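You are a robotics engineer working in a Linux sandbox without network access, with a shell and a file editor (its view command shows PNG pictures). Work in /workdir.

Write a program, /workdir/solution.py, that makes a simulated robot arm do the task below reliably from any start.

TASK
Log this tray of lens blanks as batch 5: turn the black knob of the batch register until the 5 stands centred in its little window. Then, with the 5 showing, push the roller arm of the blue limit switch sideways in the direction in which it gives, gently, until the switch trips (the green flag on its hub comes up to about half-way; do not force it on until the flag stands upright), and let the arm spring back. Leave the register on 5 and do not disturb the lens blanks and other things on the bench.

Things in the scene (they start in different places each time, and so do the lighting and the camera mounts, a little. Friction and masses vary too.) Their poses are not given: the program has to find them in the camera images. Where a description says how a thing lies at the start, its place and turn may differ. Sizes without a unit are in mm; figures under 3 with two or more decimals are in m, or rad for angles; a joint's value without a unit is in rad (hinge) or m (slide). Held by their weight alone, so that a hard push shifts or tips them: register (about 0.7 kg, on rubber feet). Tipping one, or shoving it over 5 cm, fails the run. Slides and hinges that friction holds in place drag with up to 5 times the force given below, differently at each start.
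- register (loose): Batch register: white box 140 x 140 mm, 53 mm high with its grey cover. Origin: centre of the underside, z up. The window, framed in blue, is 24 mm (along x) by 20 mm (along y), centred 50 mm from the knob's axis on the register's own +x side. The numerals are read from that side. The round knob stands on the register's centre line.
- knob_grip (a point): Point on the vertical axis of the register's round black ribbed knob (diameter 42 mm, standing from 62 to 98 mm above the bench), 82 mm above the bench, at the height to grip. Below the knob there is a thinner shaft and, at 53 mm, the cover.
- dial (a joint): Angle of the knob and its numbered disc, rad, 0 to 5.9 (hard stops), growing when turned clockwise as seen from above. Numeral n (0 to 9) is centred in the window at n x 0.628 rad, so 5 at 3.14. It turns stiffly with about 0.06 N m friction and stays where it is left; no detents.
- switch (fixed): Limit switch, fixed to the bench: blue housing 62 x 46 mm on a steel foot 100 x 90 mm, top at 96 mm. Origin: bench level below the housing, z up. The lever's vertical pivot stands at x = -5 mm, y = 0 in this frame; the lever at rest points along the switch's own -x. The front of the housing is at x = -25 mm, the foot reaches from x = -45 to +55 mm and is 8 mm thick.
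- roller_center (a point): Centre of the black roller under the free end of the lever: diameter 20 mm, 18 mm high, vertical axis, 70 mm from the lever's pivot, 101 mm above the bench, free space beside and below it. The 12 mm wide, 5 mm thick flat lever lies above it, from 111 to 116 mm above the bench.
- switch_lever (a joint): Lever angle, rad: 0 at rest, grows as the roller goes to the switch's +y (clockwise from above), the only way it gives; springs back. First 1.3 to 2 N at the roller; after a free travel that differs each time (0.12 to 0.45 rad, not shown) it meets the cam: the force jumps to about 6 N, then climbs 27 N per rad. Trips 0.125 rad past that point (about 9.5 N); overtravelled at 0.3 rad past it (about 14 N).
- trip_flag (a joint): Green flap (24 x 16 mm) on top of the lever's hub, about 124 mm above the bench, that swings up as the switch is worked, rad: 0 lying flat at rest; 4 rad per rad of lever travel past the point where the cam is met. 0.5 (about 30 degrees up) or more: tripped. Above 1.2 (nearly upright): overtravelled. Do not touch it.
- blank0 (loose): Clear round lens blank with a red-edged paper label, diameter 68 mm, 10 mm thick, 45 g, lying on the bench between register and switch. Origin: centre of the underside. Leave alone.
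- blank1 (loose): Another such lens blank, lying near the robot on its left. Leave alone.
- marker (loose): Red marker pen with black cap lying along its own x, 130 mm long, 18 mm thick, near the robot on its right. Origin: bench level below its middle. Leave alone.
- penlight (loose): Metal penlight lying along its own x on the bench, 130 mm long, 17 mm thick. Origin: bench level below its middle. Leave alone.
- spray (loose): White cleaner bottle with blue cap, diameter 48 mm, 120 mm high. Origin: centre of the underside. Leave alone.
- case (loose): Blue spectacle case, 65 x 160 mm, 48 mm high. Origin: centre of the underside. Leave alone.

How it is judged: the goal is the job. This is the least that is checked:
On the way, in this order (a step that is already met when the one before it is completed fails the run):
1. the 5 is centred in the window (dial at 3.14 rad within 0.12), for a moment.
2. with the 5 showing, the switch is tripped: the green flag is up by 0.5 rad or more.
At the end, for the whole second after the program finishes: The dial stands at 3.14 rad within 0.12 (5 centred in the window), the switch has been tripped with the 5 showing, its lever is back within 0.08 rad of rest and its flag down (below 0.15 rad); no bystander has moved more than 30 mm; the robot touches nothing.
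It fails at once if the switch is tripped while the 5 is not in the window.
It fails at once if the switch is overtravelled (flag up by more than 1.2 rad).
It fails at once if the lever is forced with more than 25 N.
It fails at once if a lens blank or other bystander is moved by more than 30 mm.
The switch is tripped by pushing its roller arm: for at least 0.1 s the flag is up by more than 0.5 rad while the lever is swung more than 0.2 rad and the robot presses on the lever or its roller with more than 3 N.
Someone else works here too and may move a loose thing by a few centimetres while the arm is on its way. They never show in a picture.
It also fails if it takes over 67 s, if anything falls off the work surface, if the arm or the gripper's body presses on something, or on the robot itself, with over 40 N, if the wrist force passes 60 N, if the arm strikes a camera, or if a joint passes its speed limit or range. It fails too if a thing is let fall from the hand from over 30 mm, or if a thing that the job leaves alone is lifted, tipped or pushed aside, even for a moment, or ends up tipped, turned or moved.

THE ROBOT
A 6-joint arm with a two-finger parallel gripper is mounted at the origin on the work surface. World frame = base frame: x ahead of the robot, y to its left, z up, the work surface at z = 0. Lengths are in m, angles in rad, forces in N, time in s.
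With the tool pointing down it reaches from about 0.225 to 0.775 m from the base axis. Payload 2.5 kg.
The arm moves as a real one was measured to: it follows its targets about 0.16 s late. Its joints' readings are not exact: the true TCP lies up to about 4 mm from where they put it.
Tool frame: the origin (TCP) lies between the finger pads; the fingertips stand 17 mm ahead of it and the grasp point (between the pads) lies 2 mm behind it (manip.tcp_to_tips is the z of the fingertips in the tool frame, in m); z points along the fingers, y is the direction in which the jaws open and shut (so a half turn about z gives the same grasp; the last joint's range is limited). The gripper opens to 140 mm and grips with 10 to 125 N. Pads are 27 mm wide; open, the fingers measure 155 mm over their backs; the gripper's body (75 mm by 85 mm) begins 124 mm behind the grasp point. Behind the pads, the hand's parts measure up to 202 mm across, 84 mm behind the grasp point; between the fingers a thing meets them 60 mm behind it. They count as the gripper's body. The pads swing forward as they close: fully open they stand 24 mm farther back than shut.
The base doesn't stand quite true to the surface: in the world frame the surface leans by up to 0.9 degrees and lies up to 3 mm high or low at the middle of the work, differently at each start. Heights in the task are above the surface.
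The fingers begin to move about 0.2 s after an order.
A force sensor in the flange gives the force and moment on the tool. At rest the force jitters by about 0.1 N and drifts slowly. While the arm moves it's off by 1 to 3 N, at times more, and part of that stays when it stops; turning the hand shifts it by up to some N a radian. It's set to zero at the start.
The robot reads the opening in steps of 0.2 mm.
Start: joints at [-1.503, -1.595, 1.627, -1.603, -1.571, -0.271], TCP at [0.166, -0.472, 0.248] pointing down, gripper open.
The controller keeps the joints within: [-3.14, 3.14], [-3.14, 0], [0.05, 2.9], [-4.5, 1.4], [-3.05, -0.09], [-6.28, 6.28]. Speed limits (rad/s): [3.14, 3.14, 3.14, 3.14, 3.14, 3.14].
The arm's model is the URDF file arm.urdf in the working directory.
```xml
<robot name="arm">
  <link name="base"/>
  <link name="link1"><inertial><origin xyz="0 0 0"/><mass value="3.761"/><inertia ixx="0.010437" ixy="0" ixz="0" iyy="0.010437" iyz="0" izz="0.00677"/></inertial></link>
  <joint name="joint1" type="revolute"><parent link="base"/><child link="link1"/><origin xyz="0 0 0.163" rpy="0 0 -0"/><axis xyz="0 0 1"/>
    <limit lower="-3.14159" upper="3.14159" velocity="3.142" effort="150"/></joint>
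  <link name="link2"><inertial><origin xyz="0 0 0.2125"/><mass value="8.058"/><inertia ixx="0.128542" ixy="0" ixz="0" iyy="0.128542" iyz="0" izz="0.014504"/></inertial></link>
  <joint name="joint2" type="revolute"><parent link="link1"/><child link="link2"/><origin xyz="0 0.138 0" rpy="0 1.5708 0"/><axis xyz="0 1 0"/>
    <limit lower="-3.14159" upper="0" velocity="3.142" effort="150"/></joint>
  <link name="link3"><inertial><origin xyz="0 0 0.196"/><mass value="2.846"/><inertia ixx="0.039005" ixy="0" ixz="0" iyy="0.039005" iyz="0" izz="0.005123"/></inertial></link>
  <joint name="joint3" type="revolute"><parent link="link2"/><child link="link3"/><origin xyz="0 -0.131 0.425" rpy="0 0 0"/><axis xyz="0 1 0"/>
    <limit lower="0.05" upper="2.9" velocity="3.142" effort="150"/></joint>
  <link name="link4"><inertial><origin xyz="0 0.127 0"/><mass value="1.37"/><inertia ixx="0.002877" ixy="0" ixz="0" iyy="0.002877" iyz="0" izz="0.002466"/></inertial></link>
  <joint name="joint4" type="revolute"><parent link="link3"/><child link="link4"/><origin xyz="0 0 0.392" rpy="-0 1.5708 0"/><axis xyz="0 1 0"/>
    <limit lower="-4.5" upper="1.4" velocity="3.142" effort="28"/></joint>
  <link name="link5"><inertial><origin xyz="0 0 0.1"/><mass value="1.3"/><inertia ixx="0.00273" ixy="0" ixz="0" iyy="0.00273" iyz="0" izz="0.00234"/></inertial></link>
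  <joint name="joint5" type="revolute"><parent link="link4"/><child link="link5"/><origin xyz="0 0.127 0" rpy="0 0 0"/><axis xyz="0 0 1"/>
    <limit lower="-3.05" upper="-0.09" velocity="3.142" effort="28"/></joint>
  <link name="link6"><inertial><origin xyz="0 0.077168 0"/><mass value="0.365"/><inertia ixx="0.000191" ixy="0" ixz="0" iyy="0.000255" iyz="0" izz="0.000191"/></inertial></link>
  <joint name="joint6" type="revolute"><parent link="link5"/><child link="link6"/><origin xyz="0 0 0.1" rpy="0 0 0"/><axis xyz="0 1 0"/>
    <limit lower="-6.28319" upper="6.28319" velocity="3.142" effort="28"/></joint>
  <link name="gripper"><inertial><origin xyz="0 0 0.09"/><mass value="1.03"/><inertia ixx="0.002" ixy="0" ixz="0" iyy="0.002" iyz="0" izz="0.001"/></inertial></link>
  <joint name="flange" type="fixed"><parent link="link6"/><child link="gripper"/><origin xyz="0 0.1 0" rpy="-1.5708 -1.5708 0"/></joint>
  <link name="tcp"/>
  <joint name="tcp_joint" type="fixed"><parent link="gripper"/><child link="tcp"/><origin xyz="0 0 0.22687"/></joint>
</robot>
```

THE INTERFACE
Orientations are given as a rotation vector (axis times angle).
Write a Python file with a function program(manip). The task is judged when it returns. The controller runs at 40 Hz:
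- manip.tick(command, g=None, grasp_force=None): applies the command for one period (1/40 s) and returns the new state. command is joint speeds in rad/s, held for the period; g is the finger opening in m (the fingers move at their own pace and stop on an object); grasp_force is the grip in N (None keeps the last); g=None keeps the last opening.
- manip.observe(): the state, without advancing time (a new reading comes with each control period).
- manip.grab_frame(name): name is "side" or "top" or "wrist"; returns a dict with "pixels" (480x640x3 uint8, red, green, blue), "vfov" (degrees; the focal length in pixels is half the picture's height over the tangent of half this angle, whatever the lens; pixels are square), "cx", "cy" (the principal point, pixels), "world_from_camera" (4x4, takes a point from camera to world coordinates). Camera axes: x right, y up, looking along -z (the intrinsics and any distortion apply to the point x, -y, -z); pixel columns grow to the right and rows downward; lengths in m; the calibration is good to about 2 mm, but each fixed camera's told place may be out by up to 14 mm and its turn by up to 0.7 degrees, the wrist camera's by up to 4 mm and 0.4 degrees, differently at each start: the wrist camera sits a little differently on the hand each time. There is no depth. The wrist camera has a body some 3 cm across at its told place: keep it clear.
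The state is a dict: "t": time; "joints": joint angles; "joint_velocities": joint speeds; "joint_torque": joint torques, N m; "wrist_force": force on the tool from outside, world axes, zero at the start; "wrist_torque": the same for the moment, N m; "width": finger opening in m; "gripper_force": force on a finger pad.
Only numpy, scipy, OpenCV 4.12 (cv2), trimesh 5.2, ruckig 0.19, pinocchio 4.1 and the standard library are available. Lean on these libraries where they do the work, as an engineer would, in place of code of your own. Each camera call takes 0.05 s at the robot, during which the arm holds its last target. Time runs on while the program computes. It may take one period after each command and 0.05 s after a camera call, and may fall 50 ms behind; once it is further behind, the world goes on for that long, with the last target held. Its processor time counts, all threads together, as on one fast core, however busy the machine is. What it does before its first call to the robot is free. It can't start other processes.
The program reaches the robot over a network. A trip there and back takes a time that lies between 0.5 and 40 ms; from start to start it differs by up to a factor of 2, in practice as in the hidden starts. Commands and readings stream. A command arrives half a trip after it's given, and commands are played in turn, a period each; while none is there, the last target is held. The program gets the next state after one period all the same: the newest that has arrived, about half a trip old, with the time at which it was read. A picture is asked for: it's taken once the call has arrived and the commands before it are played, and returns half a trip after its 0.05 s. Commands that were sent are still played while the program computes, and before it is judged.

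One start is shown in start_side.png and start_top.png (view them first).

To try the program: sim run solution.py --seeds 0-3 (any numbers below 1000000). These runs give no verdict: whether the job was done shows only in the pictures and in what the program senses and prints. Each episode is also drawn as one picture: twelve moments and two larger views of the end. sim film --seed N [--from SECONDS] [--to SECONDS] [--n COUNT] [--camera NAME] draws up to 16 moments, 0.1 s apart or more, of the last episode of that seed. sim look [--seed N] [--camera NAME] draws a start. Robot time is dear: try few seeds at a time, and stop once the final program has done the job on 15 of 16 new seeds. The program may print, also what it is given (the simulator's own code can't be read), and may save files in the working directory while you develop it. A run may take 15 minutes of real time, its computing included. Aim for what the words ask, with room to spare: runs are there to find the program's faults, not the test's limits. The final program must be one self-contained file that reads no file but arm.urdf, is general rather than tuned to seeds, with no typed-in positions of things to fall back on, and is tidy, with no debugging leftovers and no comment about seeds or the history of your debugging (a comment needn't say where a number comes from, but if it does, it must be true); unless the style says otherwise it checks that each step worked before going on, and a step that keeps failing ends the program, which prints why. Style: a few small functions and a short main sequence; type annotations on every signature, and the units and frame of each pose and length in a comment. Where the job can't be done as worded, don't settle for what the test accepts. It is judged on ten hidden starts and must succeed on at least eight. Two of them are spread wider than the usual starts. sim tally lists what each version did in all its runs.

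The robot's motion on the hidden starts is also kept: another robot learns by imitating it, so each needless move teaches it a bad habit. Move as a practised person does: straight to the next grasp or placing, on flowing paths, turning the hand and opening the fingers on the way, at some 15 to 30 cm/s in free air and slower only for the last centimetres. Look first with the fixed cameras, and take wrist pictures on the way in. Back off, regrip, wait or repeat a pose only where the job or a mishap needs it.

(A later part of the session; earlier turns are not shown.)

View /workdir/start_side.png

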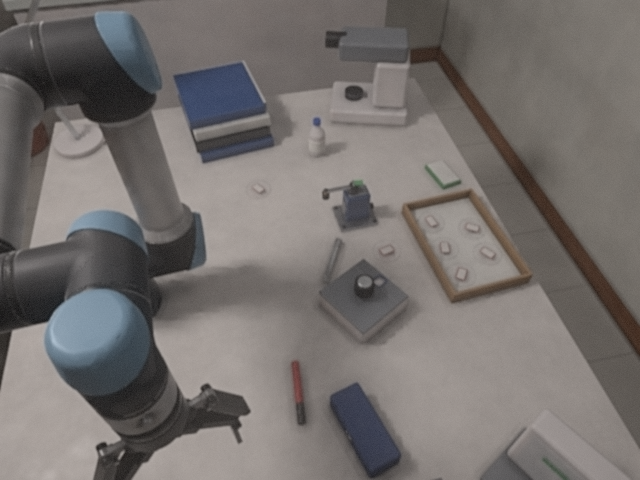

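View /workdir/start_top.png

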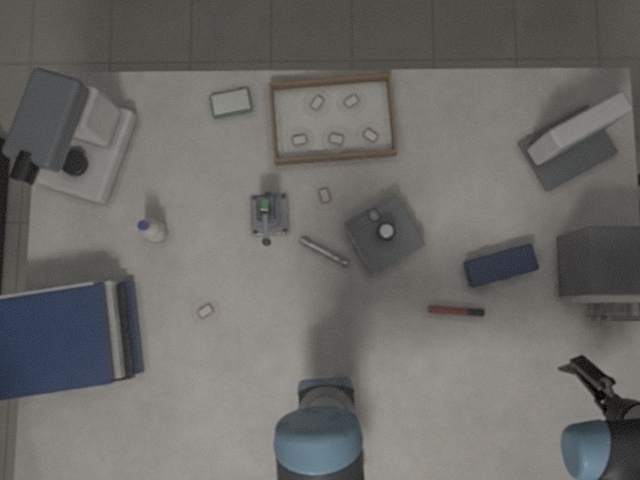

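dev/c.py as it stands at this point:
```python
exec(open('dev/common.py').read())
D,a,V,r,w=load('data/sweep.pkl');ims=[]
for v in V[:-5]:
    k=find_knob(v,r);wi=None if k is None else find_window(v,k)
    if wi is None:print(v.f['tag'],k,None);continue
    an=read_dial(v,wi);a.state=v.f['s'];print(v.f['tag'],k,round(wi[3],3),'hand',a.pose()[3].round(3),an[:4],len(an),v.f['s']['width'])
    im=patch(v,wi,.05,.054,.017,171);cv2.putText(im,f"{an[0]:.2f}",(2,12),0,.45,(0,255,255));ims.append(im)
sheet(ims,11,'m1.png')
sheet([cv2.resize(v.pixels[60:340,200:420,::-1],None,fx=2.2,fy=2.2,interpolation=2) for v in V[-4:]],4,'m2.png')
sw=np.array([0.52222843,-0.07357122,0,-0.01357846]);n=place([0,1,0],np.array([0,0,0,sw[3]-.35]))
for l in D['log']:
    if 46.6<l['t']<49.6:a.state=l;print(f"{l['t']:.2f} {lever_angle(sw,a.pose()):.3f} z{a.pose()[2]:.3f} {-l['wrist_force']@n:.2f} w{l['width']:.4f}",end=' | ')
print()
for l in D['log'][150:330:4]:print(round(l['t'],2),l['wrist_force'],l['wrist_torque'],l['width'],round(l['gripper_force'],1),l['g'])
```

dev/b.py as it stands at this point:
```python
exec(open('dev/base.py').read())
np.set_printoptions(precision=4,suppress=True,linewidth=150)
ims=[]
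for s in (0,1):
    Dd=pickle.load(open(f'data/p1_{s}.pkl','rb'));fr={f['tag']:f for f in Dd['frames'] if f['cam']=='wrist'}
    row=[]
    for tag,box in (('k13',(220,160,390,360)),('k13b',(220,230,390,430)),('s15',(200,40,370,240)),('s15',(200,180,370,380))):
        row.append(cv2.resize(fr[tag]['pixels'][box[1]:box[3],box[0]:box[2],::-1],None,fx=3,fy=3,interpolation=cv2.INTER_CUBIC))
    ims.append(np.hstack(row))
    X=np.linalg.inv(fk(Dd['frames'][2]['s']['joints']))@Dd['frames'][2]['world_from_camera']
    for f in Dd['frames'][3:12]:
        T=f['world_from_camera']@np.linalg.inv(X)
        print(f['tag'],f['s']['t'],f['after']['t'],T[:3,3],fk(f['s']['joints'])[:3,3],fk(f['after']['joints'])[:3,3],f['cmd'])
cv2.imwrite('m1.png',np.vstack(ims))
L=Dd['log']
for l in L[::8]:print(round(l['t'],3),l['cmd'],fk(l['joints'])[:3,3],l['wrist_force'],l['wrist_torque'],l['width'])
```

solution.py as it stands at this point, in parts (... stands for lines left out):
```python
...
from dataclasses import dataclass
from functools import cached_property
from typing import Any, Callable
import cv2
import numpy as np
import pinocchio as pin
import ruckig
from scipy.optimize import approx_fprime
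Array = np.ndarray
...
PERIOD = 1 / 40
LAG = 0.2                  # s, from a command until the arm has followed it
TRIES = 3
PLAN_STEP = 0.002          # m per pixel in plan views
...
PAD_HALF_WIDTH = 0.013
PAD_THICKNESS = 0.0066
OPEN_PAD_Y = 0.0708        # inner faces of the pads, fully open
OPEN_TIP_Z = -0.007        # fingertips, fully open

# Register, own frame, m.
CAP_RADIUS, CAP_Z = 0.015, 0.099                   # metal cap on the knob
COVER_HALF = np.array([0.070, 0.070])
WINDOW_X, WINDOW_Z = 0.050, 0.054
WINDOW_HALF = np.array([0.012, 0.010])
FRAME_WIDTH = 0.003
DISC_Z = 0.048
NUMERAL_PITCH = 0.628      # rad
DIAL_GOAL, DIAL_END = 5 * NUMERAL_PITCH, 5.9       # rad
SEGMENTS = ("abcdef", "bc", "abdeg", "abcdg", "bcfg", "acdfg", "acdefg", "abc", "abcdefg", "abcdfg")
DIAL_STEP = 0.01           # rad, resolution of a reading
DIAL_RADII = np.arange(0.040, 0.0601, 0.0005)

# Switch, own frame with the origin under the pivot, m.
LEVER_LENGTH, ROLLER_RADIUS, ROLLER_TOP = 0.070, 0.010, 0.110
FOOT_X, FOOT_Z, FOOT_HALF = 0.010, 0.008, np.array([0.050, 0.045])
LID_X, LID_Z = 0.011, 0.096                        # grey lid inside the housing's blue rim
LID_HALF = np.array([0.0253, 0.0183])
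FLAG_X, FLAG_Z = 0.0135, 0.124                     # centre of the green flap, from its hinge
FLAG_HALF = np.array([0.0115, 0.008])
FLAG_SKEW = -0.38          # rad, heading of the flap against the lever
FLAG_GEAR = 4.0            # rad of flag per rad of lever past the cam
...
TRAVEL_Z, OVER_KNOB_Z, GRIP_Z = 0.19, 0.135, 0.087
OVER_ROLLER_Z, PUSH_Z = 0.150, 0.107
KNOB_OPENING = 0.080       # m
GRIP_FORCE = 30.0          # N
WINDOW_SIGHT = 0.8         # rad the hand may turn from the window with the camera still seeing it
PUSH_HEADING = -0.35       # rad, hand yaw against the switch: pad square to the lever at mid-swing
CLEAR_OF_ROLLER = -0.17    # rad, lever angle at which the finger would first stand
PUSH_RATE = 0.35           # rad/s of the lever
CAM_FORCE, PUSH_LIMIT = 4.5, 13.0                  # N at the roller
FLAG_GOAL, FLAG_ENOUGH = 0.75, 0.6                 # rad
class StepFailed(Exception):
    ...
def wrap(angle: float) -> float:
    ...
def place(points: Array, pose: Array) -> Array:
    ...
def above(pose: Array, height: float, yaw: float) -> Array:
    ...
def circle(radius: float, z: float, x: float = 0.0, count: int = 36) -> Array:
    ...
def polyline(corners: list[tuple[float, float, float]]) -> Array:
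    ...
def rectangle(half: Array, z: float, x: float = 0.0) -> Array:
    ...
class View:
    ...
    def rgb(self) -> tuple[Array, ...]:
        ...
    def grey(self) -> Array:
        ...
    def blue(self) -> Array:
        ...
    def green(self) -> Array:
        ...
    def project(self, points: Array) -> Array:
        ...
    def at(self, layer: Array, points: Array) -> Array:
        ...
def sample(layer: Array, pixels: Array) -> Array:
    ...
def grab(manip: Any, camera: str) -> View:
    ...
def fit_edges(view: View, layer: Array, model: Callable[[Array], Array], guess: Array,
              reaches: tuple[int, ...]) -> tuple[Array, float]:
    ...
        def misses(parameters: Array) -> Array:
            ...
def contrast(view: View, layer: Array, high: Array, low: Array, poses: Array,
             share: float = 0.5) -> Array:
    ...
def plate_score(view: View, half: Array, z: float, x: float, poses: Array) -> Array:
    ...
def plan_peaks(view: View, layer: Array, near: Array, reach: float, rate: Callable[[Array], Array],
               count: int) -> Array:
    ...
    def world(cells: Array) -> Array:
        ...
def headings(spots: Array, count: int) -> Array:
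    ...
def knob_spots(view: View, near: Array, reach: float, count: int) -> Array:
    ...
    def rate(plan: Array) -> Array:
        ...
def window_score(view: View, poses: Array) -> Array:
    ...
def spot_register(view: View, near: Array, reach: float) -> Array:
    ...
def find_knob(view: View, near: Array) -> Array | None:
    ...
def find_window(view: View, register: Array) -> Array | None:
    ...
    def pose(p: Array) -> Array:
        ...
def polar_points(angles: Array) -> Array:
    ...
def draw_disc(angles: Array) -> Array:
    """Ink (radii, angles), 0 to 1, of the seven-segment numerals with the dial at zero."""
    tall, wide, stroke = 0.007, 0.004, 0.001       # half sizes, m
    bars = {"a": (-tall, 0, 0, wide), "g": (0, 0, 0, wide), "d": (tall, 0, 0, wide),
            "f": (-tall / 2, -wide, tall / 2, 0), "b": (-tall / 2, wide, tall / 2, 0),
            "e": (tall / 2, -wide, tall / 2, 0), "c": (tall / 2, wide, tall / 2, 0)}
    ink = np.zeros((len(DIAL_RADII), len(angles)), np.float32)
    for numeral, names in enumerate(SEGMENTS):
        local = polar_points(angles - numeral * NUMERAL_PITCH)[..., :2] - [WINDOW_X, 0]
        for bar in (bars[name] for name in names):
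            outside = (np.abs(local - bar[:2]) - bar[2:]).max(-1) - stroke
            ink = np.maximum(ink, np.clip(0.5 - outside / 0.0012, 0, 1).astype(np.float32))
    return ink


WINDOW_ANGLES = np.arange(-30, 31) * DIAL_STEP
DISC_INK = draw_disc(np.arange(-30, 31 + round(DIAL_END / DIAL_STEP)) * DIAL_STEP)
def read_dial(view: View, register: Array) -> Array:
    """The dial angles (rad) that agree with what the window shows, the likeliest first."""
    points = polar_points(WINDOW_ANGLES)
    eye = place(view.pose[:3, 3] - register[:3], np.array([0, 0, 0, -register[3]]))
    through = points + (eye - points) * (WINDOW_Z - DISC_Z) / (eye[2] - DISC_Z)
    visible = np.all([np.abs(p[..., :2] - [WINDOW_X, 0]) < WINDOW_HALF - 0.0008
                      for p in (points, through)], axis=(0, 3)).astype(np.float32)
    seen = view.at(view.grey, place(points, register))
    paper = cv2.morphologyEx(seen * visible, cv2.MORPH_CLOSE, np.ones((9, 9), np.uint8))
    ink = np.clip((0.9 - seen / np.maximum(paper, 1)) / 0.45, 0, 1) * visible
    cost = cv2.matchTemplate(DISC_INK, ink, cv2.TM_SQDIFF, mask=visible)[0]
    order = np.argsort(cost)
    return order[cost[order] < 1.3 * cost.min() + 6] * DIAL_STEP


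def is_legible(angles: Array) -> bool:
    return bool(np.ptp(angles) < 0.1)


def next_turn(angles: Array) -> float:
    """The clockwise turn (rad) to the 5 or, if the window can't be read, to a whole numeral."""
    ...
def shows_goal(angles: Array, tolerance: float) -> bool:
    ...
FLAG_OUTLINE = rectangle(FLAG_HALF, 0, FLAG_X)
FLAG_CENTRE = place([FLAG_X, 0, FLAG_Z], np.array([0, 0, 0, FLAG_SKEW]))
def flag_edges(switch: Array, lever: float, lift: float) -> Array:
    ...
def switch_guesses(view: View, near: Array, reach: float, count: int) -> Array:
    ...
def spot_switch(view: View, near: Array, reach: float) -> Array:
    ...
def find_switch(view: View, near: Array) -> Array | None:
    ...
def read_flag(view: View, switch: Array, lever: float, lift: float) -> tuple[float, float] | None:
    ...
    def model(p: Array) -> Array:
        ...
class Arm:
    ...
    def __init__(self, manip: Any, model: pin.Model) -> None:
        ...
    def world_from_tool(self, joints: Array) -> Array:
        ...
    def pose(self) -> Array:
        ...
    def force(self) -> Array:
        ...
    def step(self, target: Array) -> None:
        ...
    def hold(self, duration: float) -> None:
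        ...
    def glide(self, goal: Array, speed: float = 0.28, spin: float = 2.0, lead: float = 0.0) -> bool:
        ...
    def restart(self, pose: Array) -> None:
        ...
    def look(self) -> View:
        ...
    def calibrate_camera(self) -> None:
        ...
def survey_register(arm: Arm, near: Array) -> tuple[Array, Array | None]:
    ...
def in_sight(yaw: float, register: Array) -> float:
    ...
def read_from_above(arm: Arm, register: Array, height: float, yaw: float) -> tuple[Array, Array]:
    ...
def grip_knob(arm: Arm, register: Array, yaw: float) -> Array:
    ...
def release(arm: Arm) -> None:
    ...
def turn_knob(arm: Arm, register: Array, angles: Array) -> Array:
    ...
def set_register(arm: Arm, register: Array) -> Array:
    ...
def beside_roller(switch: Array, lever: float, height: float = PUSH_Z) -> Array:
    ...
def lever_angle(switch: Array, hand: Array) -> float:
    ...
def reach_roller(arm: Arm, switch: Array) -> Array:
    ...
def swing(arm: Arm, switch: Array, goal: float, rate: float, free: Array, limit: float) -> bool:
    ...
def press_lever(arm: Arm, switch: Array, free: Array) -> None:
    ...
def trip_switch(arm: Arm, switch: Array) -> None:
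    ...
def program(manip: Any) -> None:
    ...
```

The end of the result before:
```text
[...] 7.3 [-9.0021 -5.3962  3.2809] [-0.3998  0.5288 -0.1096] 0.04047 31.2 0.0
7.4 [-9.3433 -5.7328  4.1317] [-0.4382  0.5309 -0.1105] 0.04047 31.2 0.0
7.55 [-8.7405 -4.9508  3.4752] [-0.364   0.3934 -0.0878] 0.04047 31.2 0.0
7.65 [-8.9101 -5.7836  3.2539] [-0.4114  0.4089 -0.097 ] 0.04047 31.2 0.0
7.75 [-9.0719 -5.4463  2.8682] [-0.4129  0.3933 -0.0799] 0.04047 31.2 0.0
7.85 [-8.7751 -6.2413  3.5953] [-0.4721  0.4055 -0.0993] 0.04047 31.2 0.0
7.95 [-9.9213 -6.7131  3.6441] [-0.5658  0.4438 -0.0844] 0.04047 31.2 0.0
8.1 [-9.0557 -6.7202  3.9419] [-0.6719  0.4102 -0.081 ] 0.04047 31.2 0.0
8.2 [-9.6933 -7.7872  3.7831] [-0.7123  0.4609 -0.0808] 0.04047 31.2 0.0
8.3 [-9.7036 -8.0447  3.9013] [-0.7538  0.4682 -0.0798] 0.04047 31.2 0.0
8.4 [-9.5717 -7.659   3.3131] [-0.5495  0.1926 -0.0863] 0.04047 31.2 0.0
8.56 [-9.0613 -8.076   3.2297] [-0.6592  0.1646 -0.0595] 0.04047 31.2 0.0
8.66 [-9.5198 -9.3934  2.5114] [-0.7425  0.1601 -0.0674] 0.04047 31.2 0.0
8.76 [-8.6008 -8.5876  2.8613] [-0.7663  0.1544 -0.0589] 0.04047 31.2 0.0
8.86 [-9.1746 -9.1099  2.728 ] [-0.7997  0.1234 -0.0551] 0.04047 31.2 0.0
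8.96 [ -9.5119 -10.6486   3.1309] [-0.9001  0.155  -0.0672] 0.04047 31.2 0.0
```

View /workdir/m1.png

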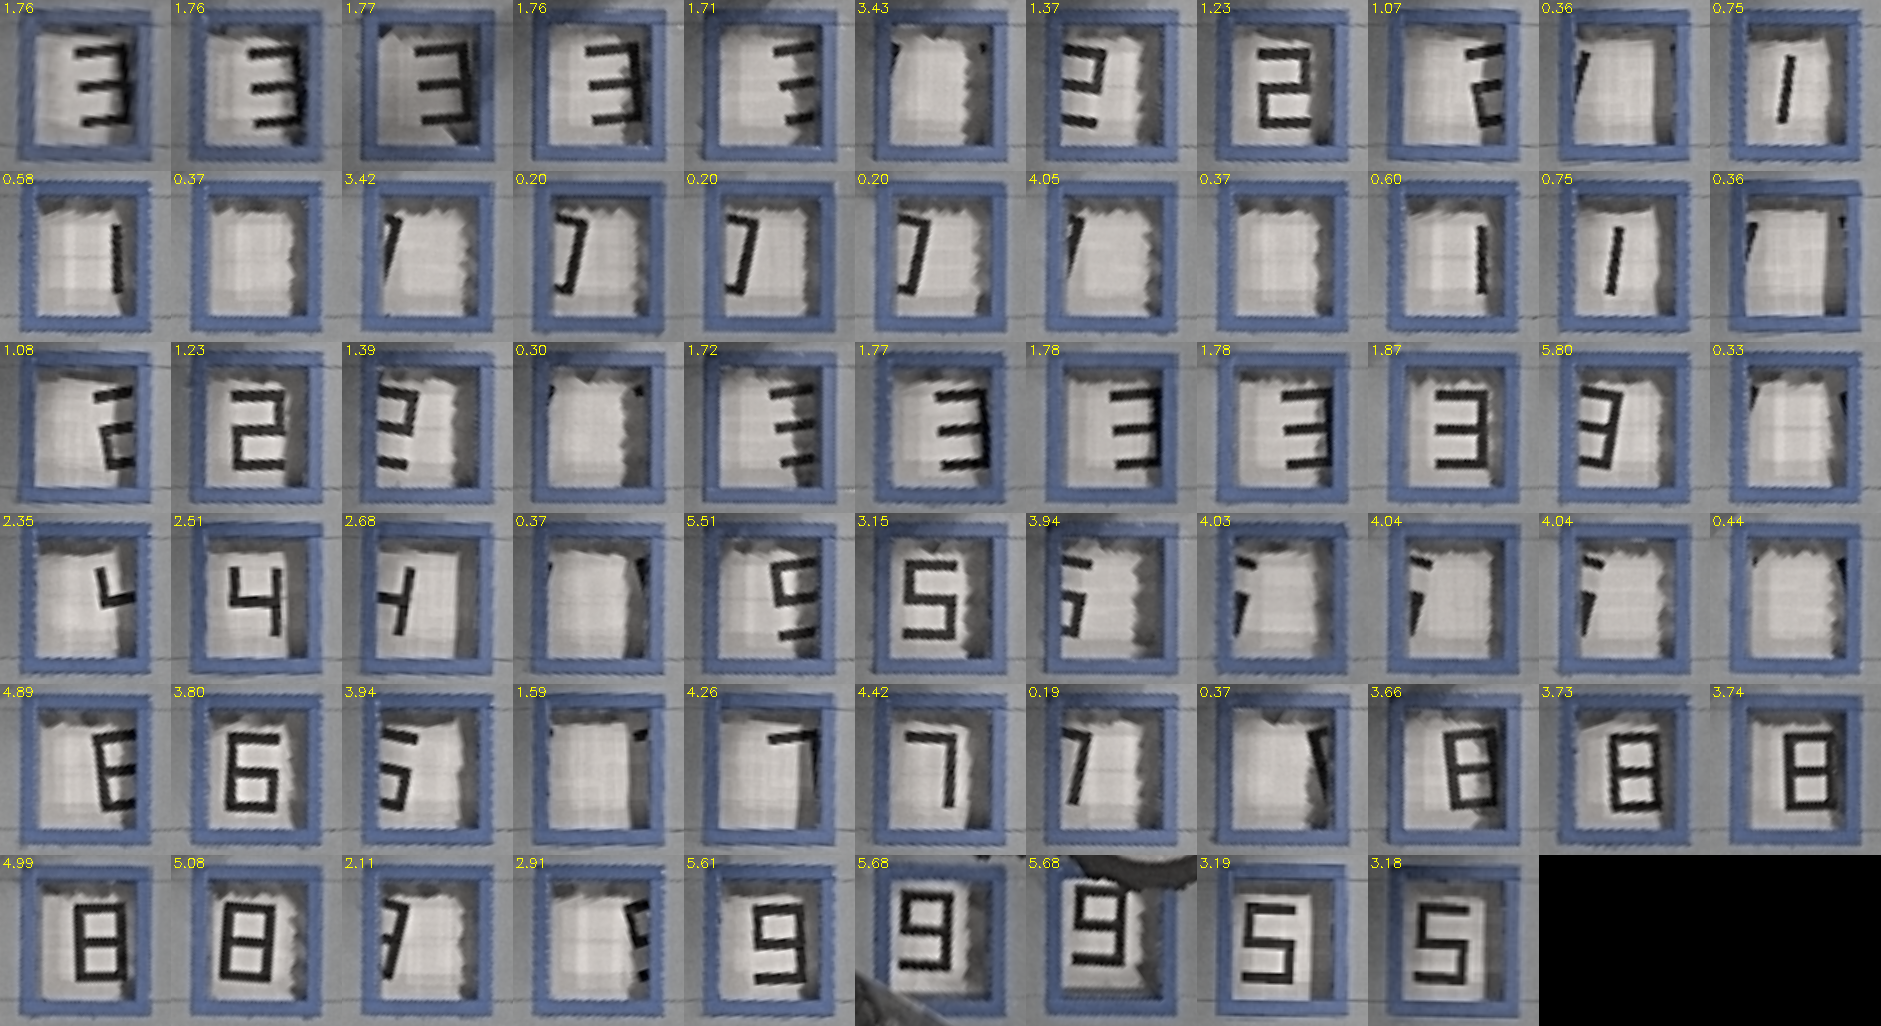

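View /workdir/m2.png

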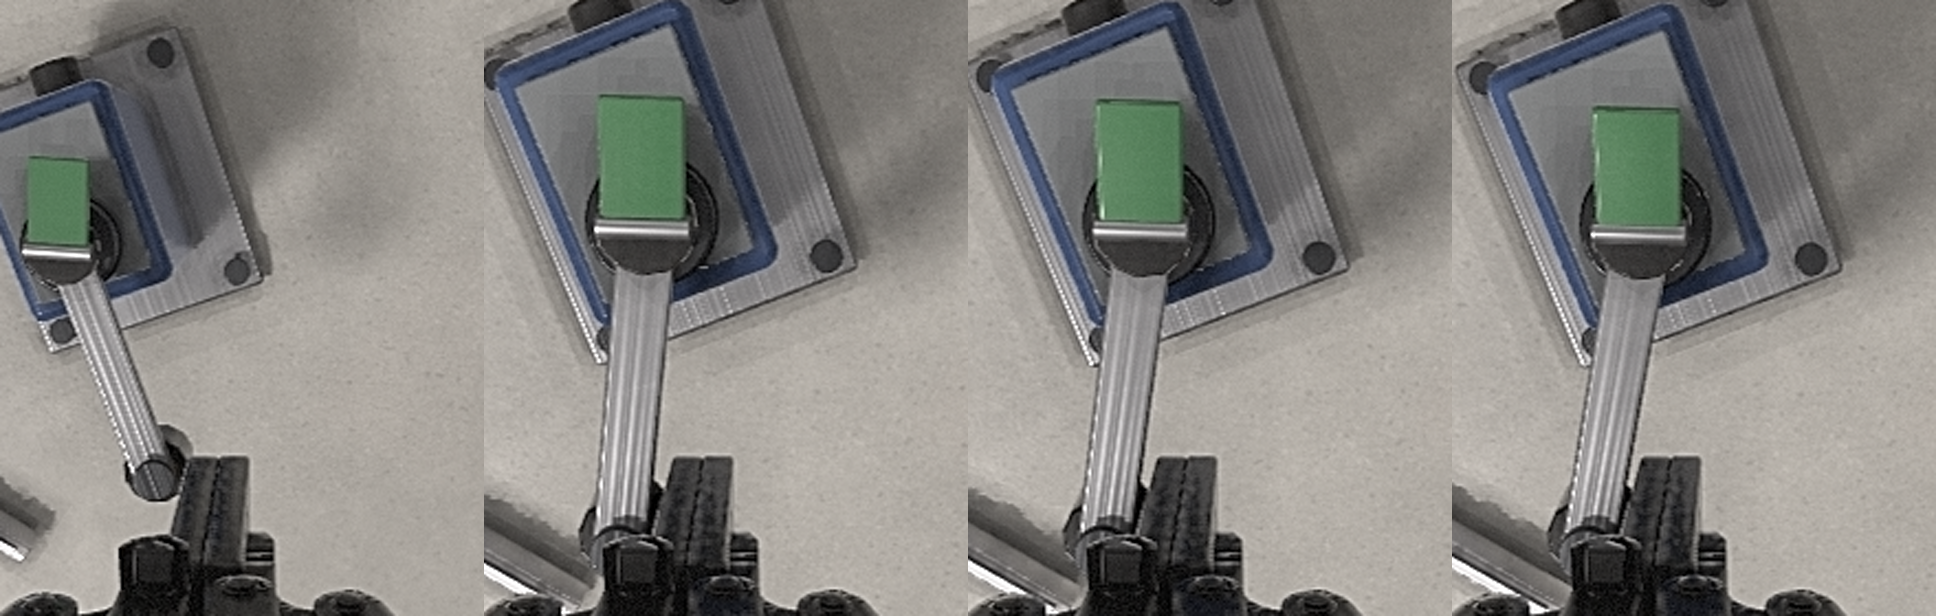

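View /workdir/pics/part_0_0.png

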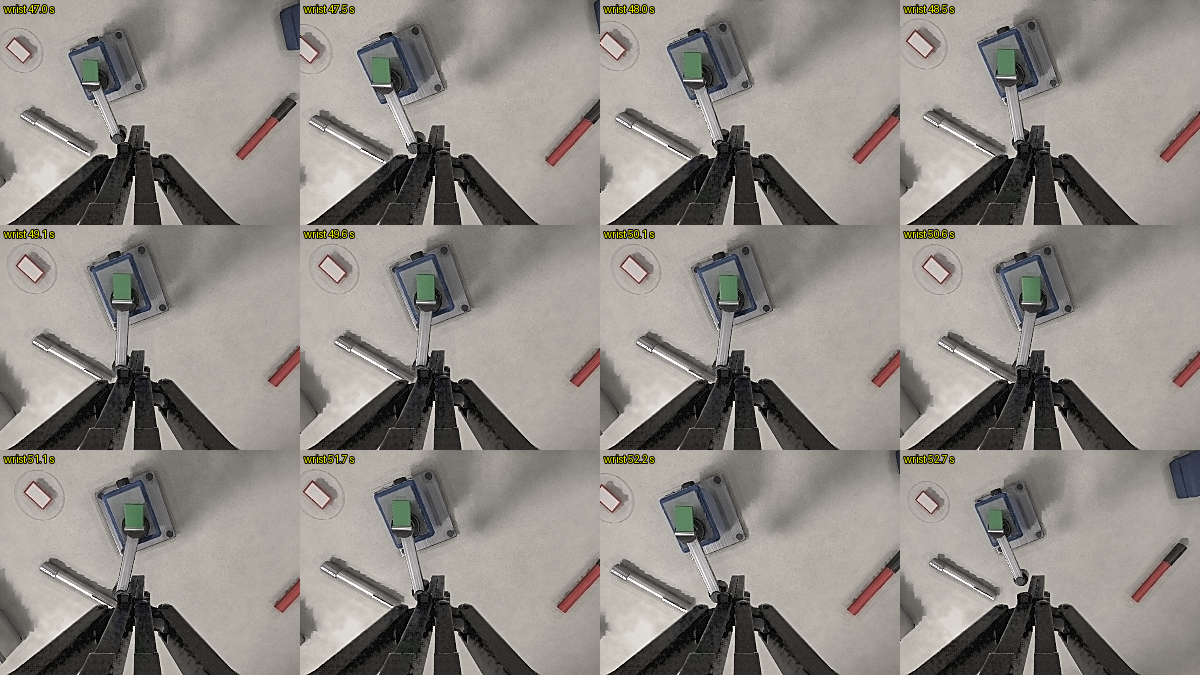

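```bash
cd /workdir; cat > dev/c.py <<'E'
exec(open('dev/common.py').read())
D,a,V,r,w=load('data/sweep.pkl');ims=[]
sw=find_switch(V[-4],w)
for v in V[-5:]:
    s2=sw.copy();lid=rectangle(LID_HALF,LID_Z,LID_X)
    p,sh=fit_edges(v,-v.blue,lambda p:place(lid,p),sw,(6,3,2))
    a.state=v.f['s'];h=lever_angle(sw,a.pose());h=max(h,0)
    L=np.concatenate([polyline([(-.06,-.006,.116),(-.02,-.006,.116)]),polyline([(-.02,.006,.116),(-.06,.006,.116)])])
    q,sh2=fit_edges(v,-v.grey,lambda x:place(L,sw-[0,0,0,x[0]]),np.array([h*.92]),(5,2))
    fo=lambda x:place(polyline([(x[0],-x[2],.124),(x[1],-x[3],.124),(x[1],x[5],.124),(x[0],x[4],.124),(x[0],-x[2],.124)]),sw+[0,0,0,FLAG_SKEW])
    f,sh3=fit_edges(v,v.green,fo,np.array([.002,.025,.008,.008,.008,.008]),(6,3,2))
    print(p,sh,'hand',h,'lever',q,sh2,'flag',f*1e3,sh3,'eye',place(v.pose[:3,3]-sw[:3],np.array([0,0,0,-sw[3]-FLAG_SKEW])))
    ims.append(patch(v,sw+[0,0,0,FLAG_SKEW],.008,.124,.025,400))
sheet(ims,5,'m1.png')
E
python dev/c.py;  sim film --seed 0 --from 51.1 --to 51.2 --n 1 --camera side
```

View /workdir/m1.png

```text
[ 0.521  -0.0741  0.0011 -0.0086] 0.90625 hand 0.6472117974834246 lever [0.5385] 0.4375 flag [ 0.3403 23.4709 10.9497 10.1649  8.1143  5.814 ] 1.0 eye [ 0.0135 -0.0002  0.391 ]
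[ 0.522  -0.0743  0.0034 -0.0099] 0.96875 hand 0 lever [-0.0375] 0.6875 flag [ 0.9267 24.0466  9.7994  8.6021  8.9859  7.6075] 1.0 eye [ 0.0279 -0.0569  0.3838]
[ 0.5214 -0.0747  0.0027 -0.0057] 0.96875 hand 0.4474910544682982 lever [0.4406] 0.6875 flag [ 0.6717 23.796  10.7325  9.4893  7.9322  6.8768] 0.96875 eye [ 0.0134 -0.0232  0.3134]
[ 0.5213 -0.0746  0.0023 -0.0111] 1.0 hand 0.4863136017867524 lever [0.4668] 0.375 flag [ 0.5584 23.3213 10.7388  9.2871  7.7736  7.2574] 0.9375 eye [ 0.0137 -0.0205  0.3134]
[ 0.5212 -0.0747  0.0029 -0.0093] 0.9375 hand 0.5254090712591295 lever [0.5151] 0.625 flag [ 0.5835 22.5868 10.8694  9.2891  8.1722  6.5807] 0.96875 eye [ 0.0141 -0.0178  0.3134]
picture: /workdir/pics/part_1_0.png
```

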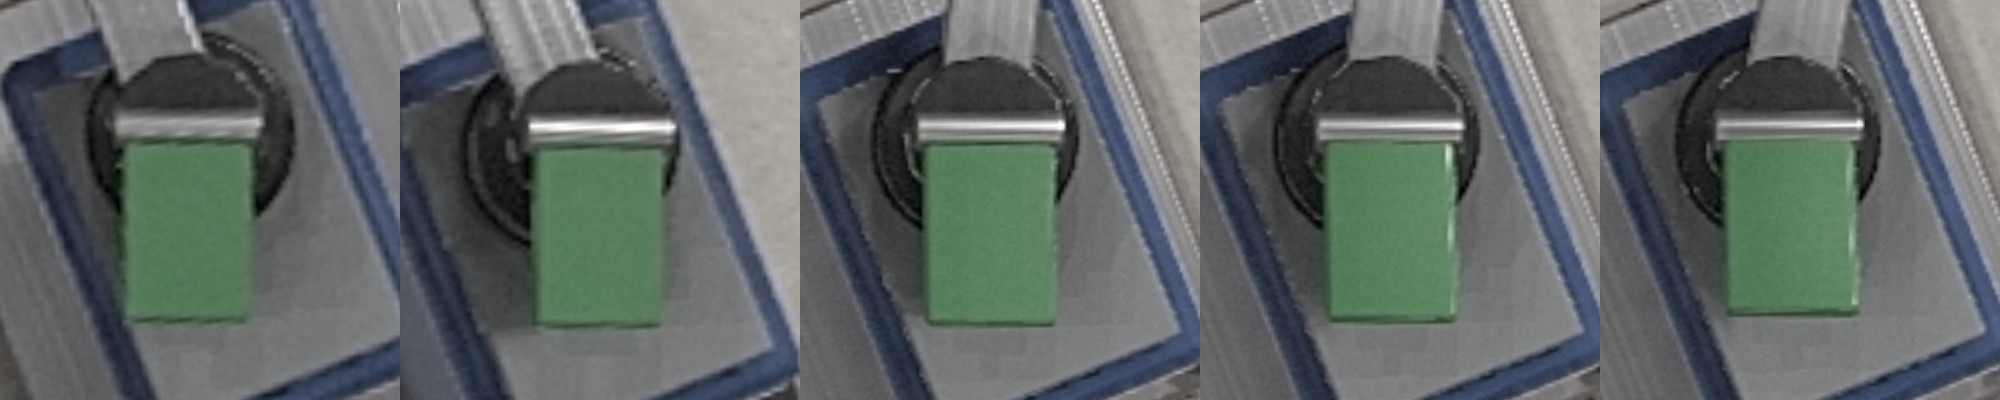

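```bash
cd /workdir; cat > dev/c.py <<'E'
exec(open('dev/common.py').read())
from scipy.optimize import minimize
D,a,V,r,w=load('data/sweep.pkl');data=[];dial=1.77;prev=None
for v in V[:-5]:
    k=find_knob(v,r);wi=find_window(v,k);a.state=v.f['s'];y=a.pose()[3]
    data.append([v,wi,float(v.f['tag']),y,v.f['s']['width']])
# true dial from hand yaw while gripped
segs=[(4.9,10.95,-.77,1.77),(11,18,.828,1.77-1.6),(18,26,.843,1.77),(26,34,.842,3.37),(34,39,.841,4.97)]
out=[]
for v,wi,t,y,wd in data:
    d=None
    if t<4.9:d=1.77
    for t0,t1,y0,d0 in segs:
        if t0<t<t1:d=d0-(y-y0) if wd<.05 else d0
    if 10.5<t<11:d=.17
    if 40<t<42:d=5.67
    if t>43:d=3.15
    out.append((v,wi,d))
pickle.dump([(View(v.pixels,v.pose,v.focal,v.centre),wi,d) for v,wi,d in out],open('data/dial0.pkl','wb'))
def glyph(P,x):
    tall,wide,stroke,r0=x[:4]*1e-3
    bars = {"a": (-tall, 0, 0, wide), "g": (0, 0, 0, wide), "d": (tall, 0, 0, wide),"f": (-tall / 2, -wide, tall / 2, 0), "b": (-tall / 2, wide, tall / 2, 0),"e": (tall / 2, -wide, tall / 2, 0), "c": (tall / 2, wide, tall / 2, 0)}
    return bars,stroke,r0
def cost(x,show=False):
    tot=0;ims=[]
    for v,wi,d in out:
        n=round(d/.628)
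        if abs(d-n*.628)>.09:continue
        g=np.linspace(-.0095,.0095,48);gy=np.linspace(-.0065,.0065,33);P=np.stack([*np.meshgrid(g,gy,indexing='ij')],-1);bars,stroke,r0=glyph(P,x)
        ink=np.zeros(P.shape[:2])
        for b in (bars[c] for c in SEGMENTS[n]):ink=np.maximum(ink,np.clip(.5-((np.abs(P-b[:2])-b[2:]).max(-1)-stroke)/.0012,0,1))
        best=9
        for dd in np.arange(-.05,.051,.005):
            W=place(np.dstack([P+[r0,0],np.full(P.shape[:2],x[4]*1e-3)]),wi+[0,0,0,n*.628-d-dd]);s=np.log(v.at(v.grey,W))
            c=np.corrcoef(s.ravel(),ink.ravel())[0,1]
            if c<best:best=c;bd=dd
        tot+=best
        if show:print(round(d,2),round(bd,3),round(best,2),place(v.pose[:3,3]-wi[:3],np.array([0,0,0,-wi[3]])))
    return tot
o=minimize(cost,[7,4,1,50,48],method='Nelder-Mead',options=dict(maxfev=250,initial_simplex=np.array([7,4,1,50,48])+np.r_[np.zeros((1,5)),np.diag([.5,.5,.2,.5,2])]));print(o.x,o.fun);cost(o.x,True)
E
python dev/c.py
```

```text
[ 7.0617  4.3564  0.8739 49.9677 48.4263] -16.439601687771308
1.21 0.02 -0.92 [ 0.0772 -0.034   0.2933]
0.57 0.02 -0.82 [0.082  0.0192 0.2919]
0.58 0.025 -0.81 [0.083  0.0179 0.2934]
1.21 0.025 -0.91 [ 0.0777 -0.0347  0.2949]
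1.85 0.02 -0.94 [0.0722 0.045  0.2934]
2.49 0.02 -0.91 [ 0.0847 -0.0072  0.2946]
3.13 0.025 -0.97 [ 0.0634 -0.057   0.2949]
3.78 0.015 -0.96 [0.0825 0.0194 0.2927]
4.41 0.02 -0.94 [ 0.0782 -0.0334  0.2944]
4.97 0.015 -0.89 [0.0841 0.0135 0.3411]
4.97 0.015 -0.81 [0.0687 0.0508 0.3048]
4.97 0.015 -0.91 [0.0685 0.0506 0.293 ]
5.07 0.015 -0.97 [0.0729 0.0438 0.2934]
5.59 0.015 -0.91 [0.085  0.0008 0.2941]
5.67 0.015 -0.96 [-0.0531 -0.0674  0.3406]
5.67 0.015 -0.9 [-0.0767 -0.0382  0.3043]
3.15 0.04 -0.96 [ 0.0838 -0.0153  0.2954]
3.15 0.035 -0.94 [ 0.0843 -0.0153  0.3416]
```

```bash
cd /workdir; python - <<'E'
s=open('solution.py').read()
s=s.replace("DISC_Z = 0.048\n","DISC_Z = 0.0485\n").replace("0.007, 0.004, 0.001       #","0.0071, 0.0044, 0.0009    #")
s=s.replace("DIAL_RADII = np.arange(0.040, 0.0601, 0.0005)","DIAL_RADII = np.arange(0.0395, 0.0606, 0.0005)")
a=s.index('    points = polar_points(WINDOW_ANGLES)');b=s.index('def is_legible')
s=s[:a]+'''    points = polar_points(WINDOW_ANGLES)[1:-1]
    eye = place(view.pose[:3, 3] - register[:3], np.array([0, 0, 0, -register[3]]))
    through = points + (eye - points) * (WINDOW_Z - DISC_Z) / (eye[2] - DISC_Z)
    visible = np.all([np.abs(p[..., :2] - [WINDOW_X, 0]) < WINDOW_HALF - margin
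                      for p, margin in ((points, 0.0), (through, 0.0008))], axis=(0, 3)).astype(np.float32)
    seen = view.at(view.grey, place(points, register))
    paper = cv2.morphologyEx(seen * visible, cv2.MORPH_CLOSE, np.ones((9, 9), np.uint8))
    ink = np.clip((0.92 - seen / np.maximum(paper, 1)) / 0.5, 0, 1) * visible
    cost = cv2.matchTemplate(DISC_INK, ink, cv2.TM_SQDIFF, mask=visible).min(0)
    order = np.argsort(cost)
    global COST;COST=cost,ink
    return order[cost[order] < 1.3 * cost.min() + 6] * DIAL_STEP


'''+s[b:]
open('solution.py','w').write(s)
E
cat > dev/t_dial.py <<'E'
exec(open('dev/common.py').read())
out=[(v,wi,d+.02) for v,wi,d in pickle.load(open('data/dial0.pkl','rb'))]
for s,d in ((0,1.79),(1,4.63)):
    D,a,V,r,w=load(f'data/p1_{s}.pkl')
    for v in V:
        if v.f['tag'] in('in','k22','k17','k13'):
            k=find_knob(v,r);wi=None if k is None else find_window(v,k)
            if wi is not None:out.append((v,wi,d))
ims=[]
for v,wi,d in out:
    an=read_dial(v,wi);c,ink=S.COST;th=np.arange(len(c))*.01;near=np.abs(th-d)<.05
    print(f"true {d:.2f} best {an[0]:.2f} ctrue {c[near].min():5.1f} cother {c[np.abs(th-d)>.1].min():5.1f} leg {is_legible(an)} turn {next_turn(an):.2f}",'BAD' if np.abs(an-d).min()>.05 else '')
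    i=round(d/.01);im=cv2.resize((np.vstack([ink,DISC_INK[1:-1,i:i+61]])*255).astype(np.uint8),None,fx=2.5,fy=2.5);ims.append(im)
sheet(ims,13,'m1.png')
E
python dev/t_dial.py
```

View /workdir/m1.png

```text
true 1.79 best 1.77 ctrue  44.0 cother  61.4 leg False turn 0.11 
true 1.79 best 1.77 ctrue  57.2 cother  73.6 leg False turn 0.11 
true 1.79 best 1.77 ctrue  54.9 cother  67.9 leg False turn 0.11 
true 1.79 best 1.77 ctrue  41.6 cother  57.6 leg False turn 0.11 
true 1.71 best 1.70 ctrue  18.8 cother  43.9 leg True turn 1.44 
true 1.55 best 0.30 ctrue  13.2 cother  10.9 leg False turn -0.30 
true 1.38 best 1.38 ctrue  20.1 cother  44.0 leg True turn 1.76 
true 1.23 best 1.23 ctrue  25.8 cother  78.3 leg True turn 1.91 
true 1.07 best 1.06 ctrue  18.3 cother  25.2 leg False turn 0.20 
true 0.90 best 3.43 ctrue  30.7 cother  24.0 leg False turn -0.29 
true 0.75 best 0.76 ctrue  40.0 cother  74.9 leg True turn 2.38 
true 0.59 best 0.59 ctrue  43.6 cother  64.4 leg True turn 2.55 
true 0.43 best 0.38 ctrue  24.0 cother  36.8 leg False turn 0.25 
true 0.26 best 1.53 ctrue  42.9 cother  33.9 leg False turn -0.27 
true 0.19 best 0.20 ctrue  31.2 cother  36.3 leg False turn -0.20 
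true 0.19 best 0.20 ctrue  26.9 cother  32.4 leg False turn -0.20 
true 0.19 best 0.20 ctrue  32.7 cother  38.8 leg False turn -0.20 
true 0.27 best 1.54 ctrue  39.1 cother  34.6 leg False turn -0.28 
true 0.43 best 0.38 ctrue  31.4 cother  40.2 leg False turn 0.25 
true 0.60 best 0.61 ctrue  47.2 cother  78.1 leg True turn 2.53 
true 0.75 best 0.76 ctrue  32.0 cother  68.2 leg True turn 2.38 
true 0.91 best 0.48 ctrue  28.0 cother  20.3 leg False turn 0.15 
true 1.08 best 1.08 ctrue  22.7 cother  35.8 leg True turn 2.06 
true 1.23 best 1.23 ctrue  27.0 cother  79.1 leg True turn 1.91 
true 1.39 best 1.40 ctrue  23.2 cother  47.7 leg True turn 1.74 
true 1.55 best 1.56 ctrue  21.3 cother  21.3 leg False turn -0.30 
true 1.72 best 1.72 ctrue  19.7 cother  44.8 leg True turn 1.42 
true 1.79 best 1.78 ctrue  44.6 cother  60.0 leg False turn 0.10 
true 1.79 best 1.79 ctrue  42.9 cother  64.8 leg True turn 1.35 
true 1.79 best 1.79 ctrue  48.4 cother  70.2 leg True turn 1.35 
true 1.87 best 1.87 ctrue  28.7 cother  55.3 leg True turn 1.27 
true 2.03 best 2.04 ctrue  32.9 cother  32.9 leg False turn -0.16 
true 2.20 best 0.34 ctrue  36.4 cother  22.5 leg False turn 0.29 BAD
true 2.35 best 2.34 ctrue  37.4 cother  94.8 leg True turn 0.80 
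true 2.51 best 2.51 ctrue  42.0 cother 128.0 leg True turn 0.63 
true 2.68 best 2.68 ctrue  31.0 cother  53.0 leg True turn 0.46 
true 2.83 best 0.36 ctrue  34.1 cother  20.3 leg False turn 0.27 BAD
true 2.99 best 2.99 ctrue  26.2 cother  26.7 leg False turn 0.15 
true 3.15 best 3.16 ctrue  24.9 cother  50.5 leg True turn -0.02 
true 3.32 best 3.95 ctrue  20.5 cother  18.6 leg False turn -0.18 
true 3.39 best 4.04 ctrue  21.7 cother  21.4 leg False turn -0.27 
true 3.39 best 4.03 ctrue  39.0 cother  38.3 leg False turn -0.26 
true 3.39 best 4.03 ctrue  51.2 cother  50.6 leg False turn -0.26 
true 3.47 best 0.51 ctrue  29.3 cother  22.2 leg False turn 0.12 
true 3.63 best 3.63 ctrue  40.5 cother  42.9 leg False turn -0.49 
true 3.80 best 3.79 ctrue  39.4 cother  61.9 leg True turn -0.65 
true 3.95 best 3.32 ctrue  34.8 cother  33.9 leg False turn -0.18 
true 4.11 best 4.10 ctrue  18.4 cother  19.3 leg False turn 0.30 
true 4.28 best 4.26 ctrue  17.1 cother  46.0 leg True turn -1.12 
true 4.43 best 4.43 ctrue  29.7 cother  95.0 leg True turn -1.29 
true 4.59 best 0.20 ctrue  24.6 cother  22.6 leg False turn -0.20 
true 4.75 best 2.86 ctrue  30.7 cother  27.3 leg False turn 0.28 
true 4.92 best 3.65 ctrue  67.0 cother  48.8 leg False turn -0.51 
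true 4.99 best 4.98 ctrue  40.5 cother  45.4 leg False turn -0.58 
true 4.99 best 3.73 ctrue  99.4 cother  68.1 leg True turn -0.59 BAD
true 4.99 best 4.98 ctrue  56.0 cother  76.6 leg False turn -0.58 
true 5.09 best 5.08 ctrue  41.9 cother  72.8 leg True turn -1.94 
true 5.26 best 5.88 ctrue  41.2 cother  40.0 leg False turn -0.23 
true 5.43 best 2.90 ctrue  41.5 cother  40.1 leg False turn 0.24 
true 5.61 best 5.61 ctrue  42.1 cother  58.0 leg False turn 0.04 
true 5.69 best 5.69 ctrue  27.2 cother  45.6 leg True turn -2.55 
true 5.69 best 5.68 ctrue  34.9 cother  51.2 leg False turn -0.03 
true 3.17 best 3.19 ctrue  29.1 cother  56.3 leg True turn -0.05 
true 3.17 best 3.18 ctrue  21.2 cother  44.1 leg True turn -0.04 
true 1.79 best 1.76 ctrue  42.4 cother  58.2 leg False turn 0.12 
true 1.79 best 1.78 ctrue  45.7 cother  59.6 leg False turn 0.10 
true 1.79 best 1.77 ctrue  45.5 cother  60.5 leg False turn 0.11 
true 1.79 best 1.76 ctrue  57.3 cother  74.2 leg False turn 0.12 
true 1.79 best 1.77 ctrue  34.5 cother  51.4 leg True turn 1.37 
true 4.63 best 3.42 ctrue  26.6 cother  16.0 leg False turn -0.28 
true 4.63 best 1.51 ctrue  26.8 cother  13.0 leg True turn 1.63 BAD
true 4.63 best 1.51 ctrue  25.3 cother  11.9 leg True turn 1.63 BAD
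true 4.63 best 1.51 ctrue  23.3 cother  14.8 leg False turn -0.25
```

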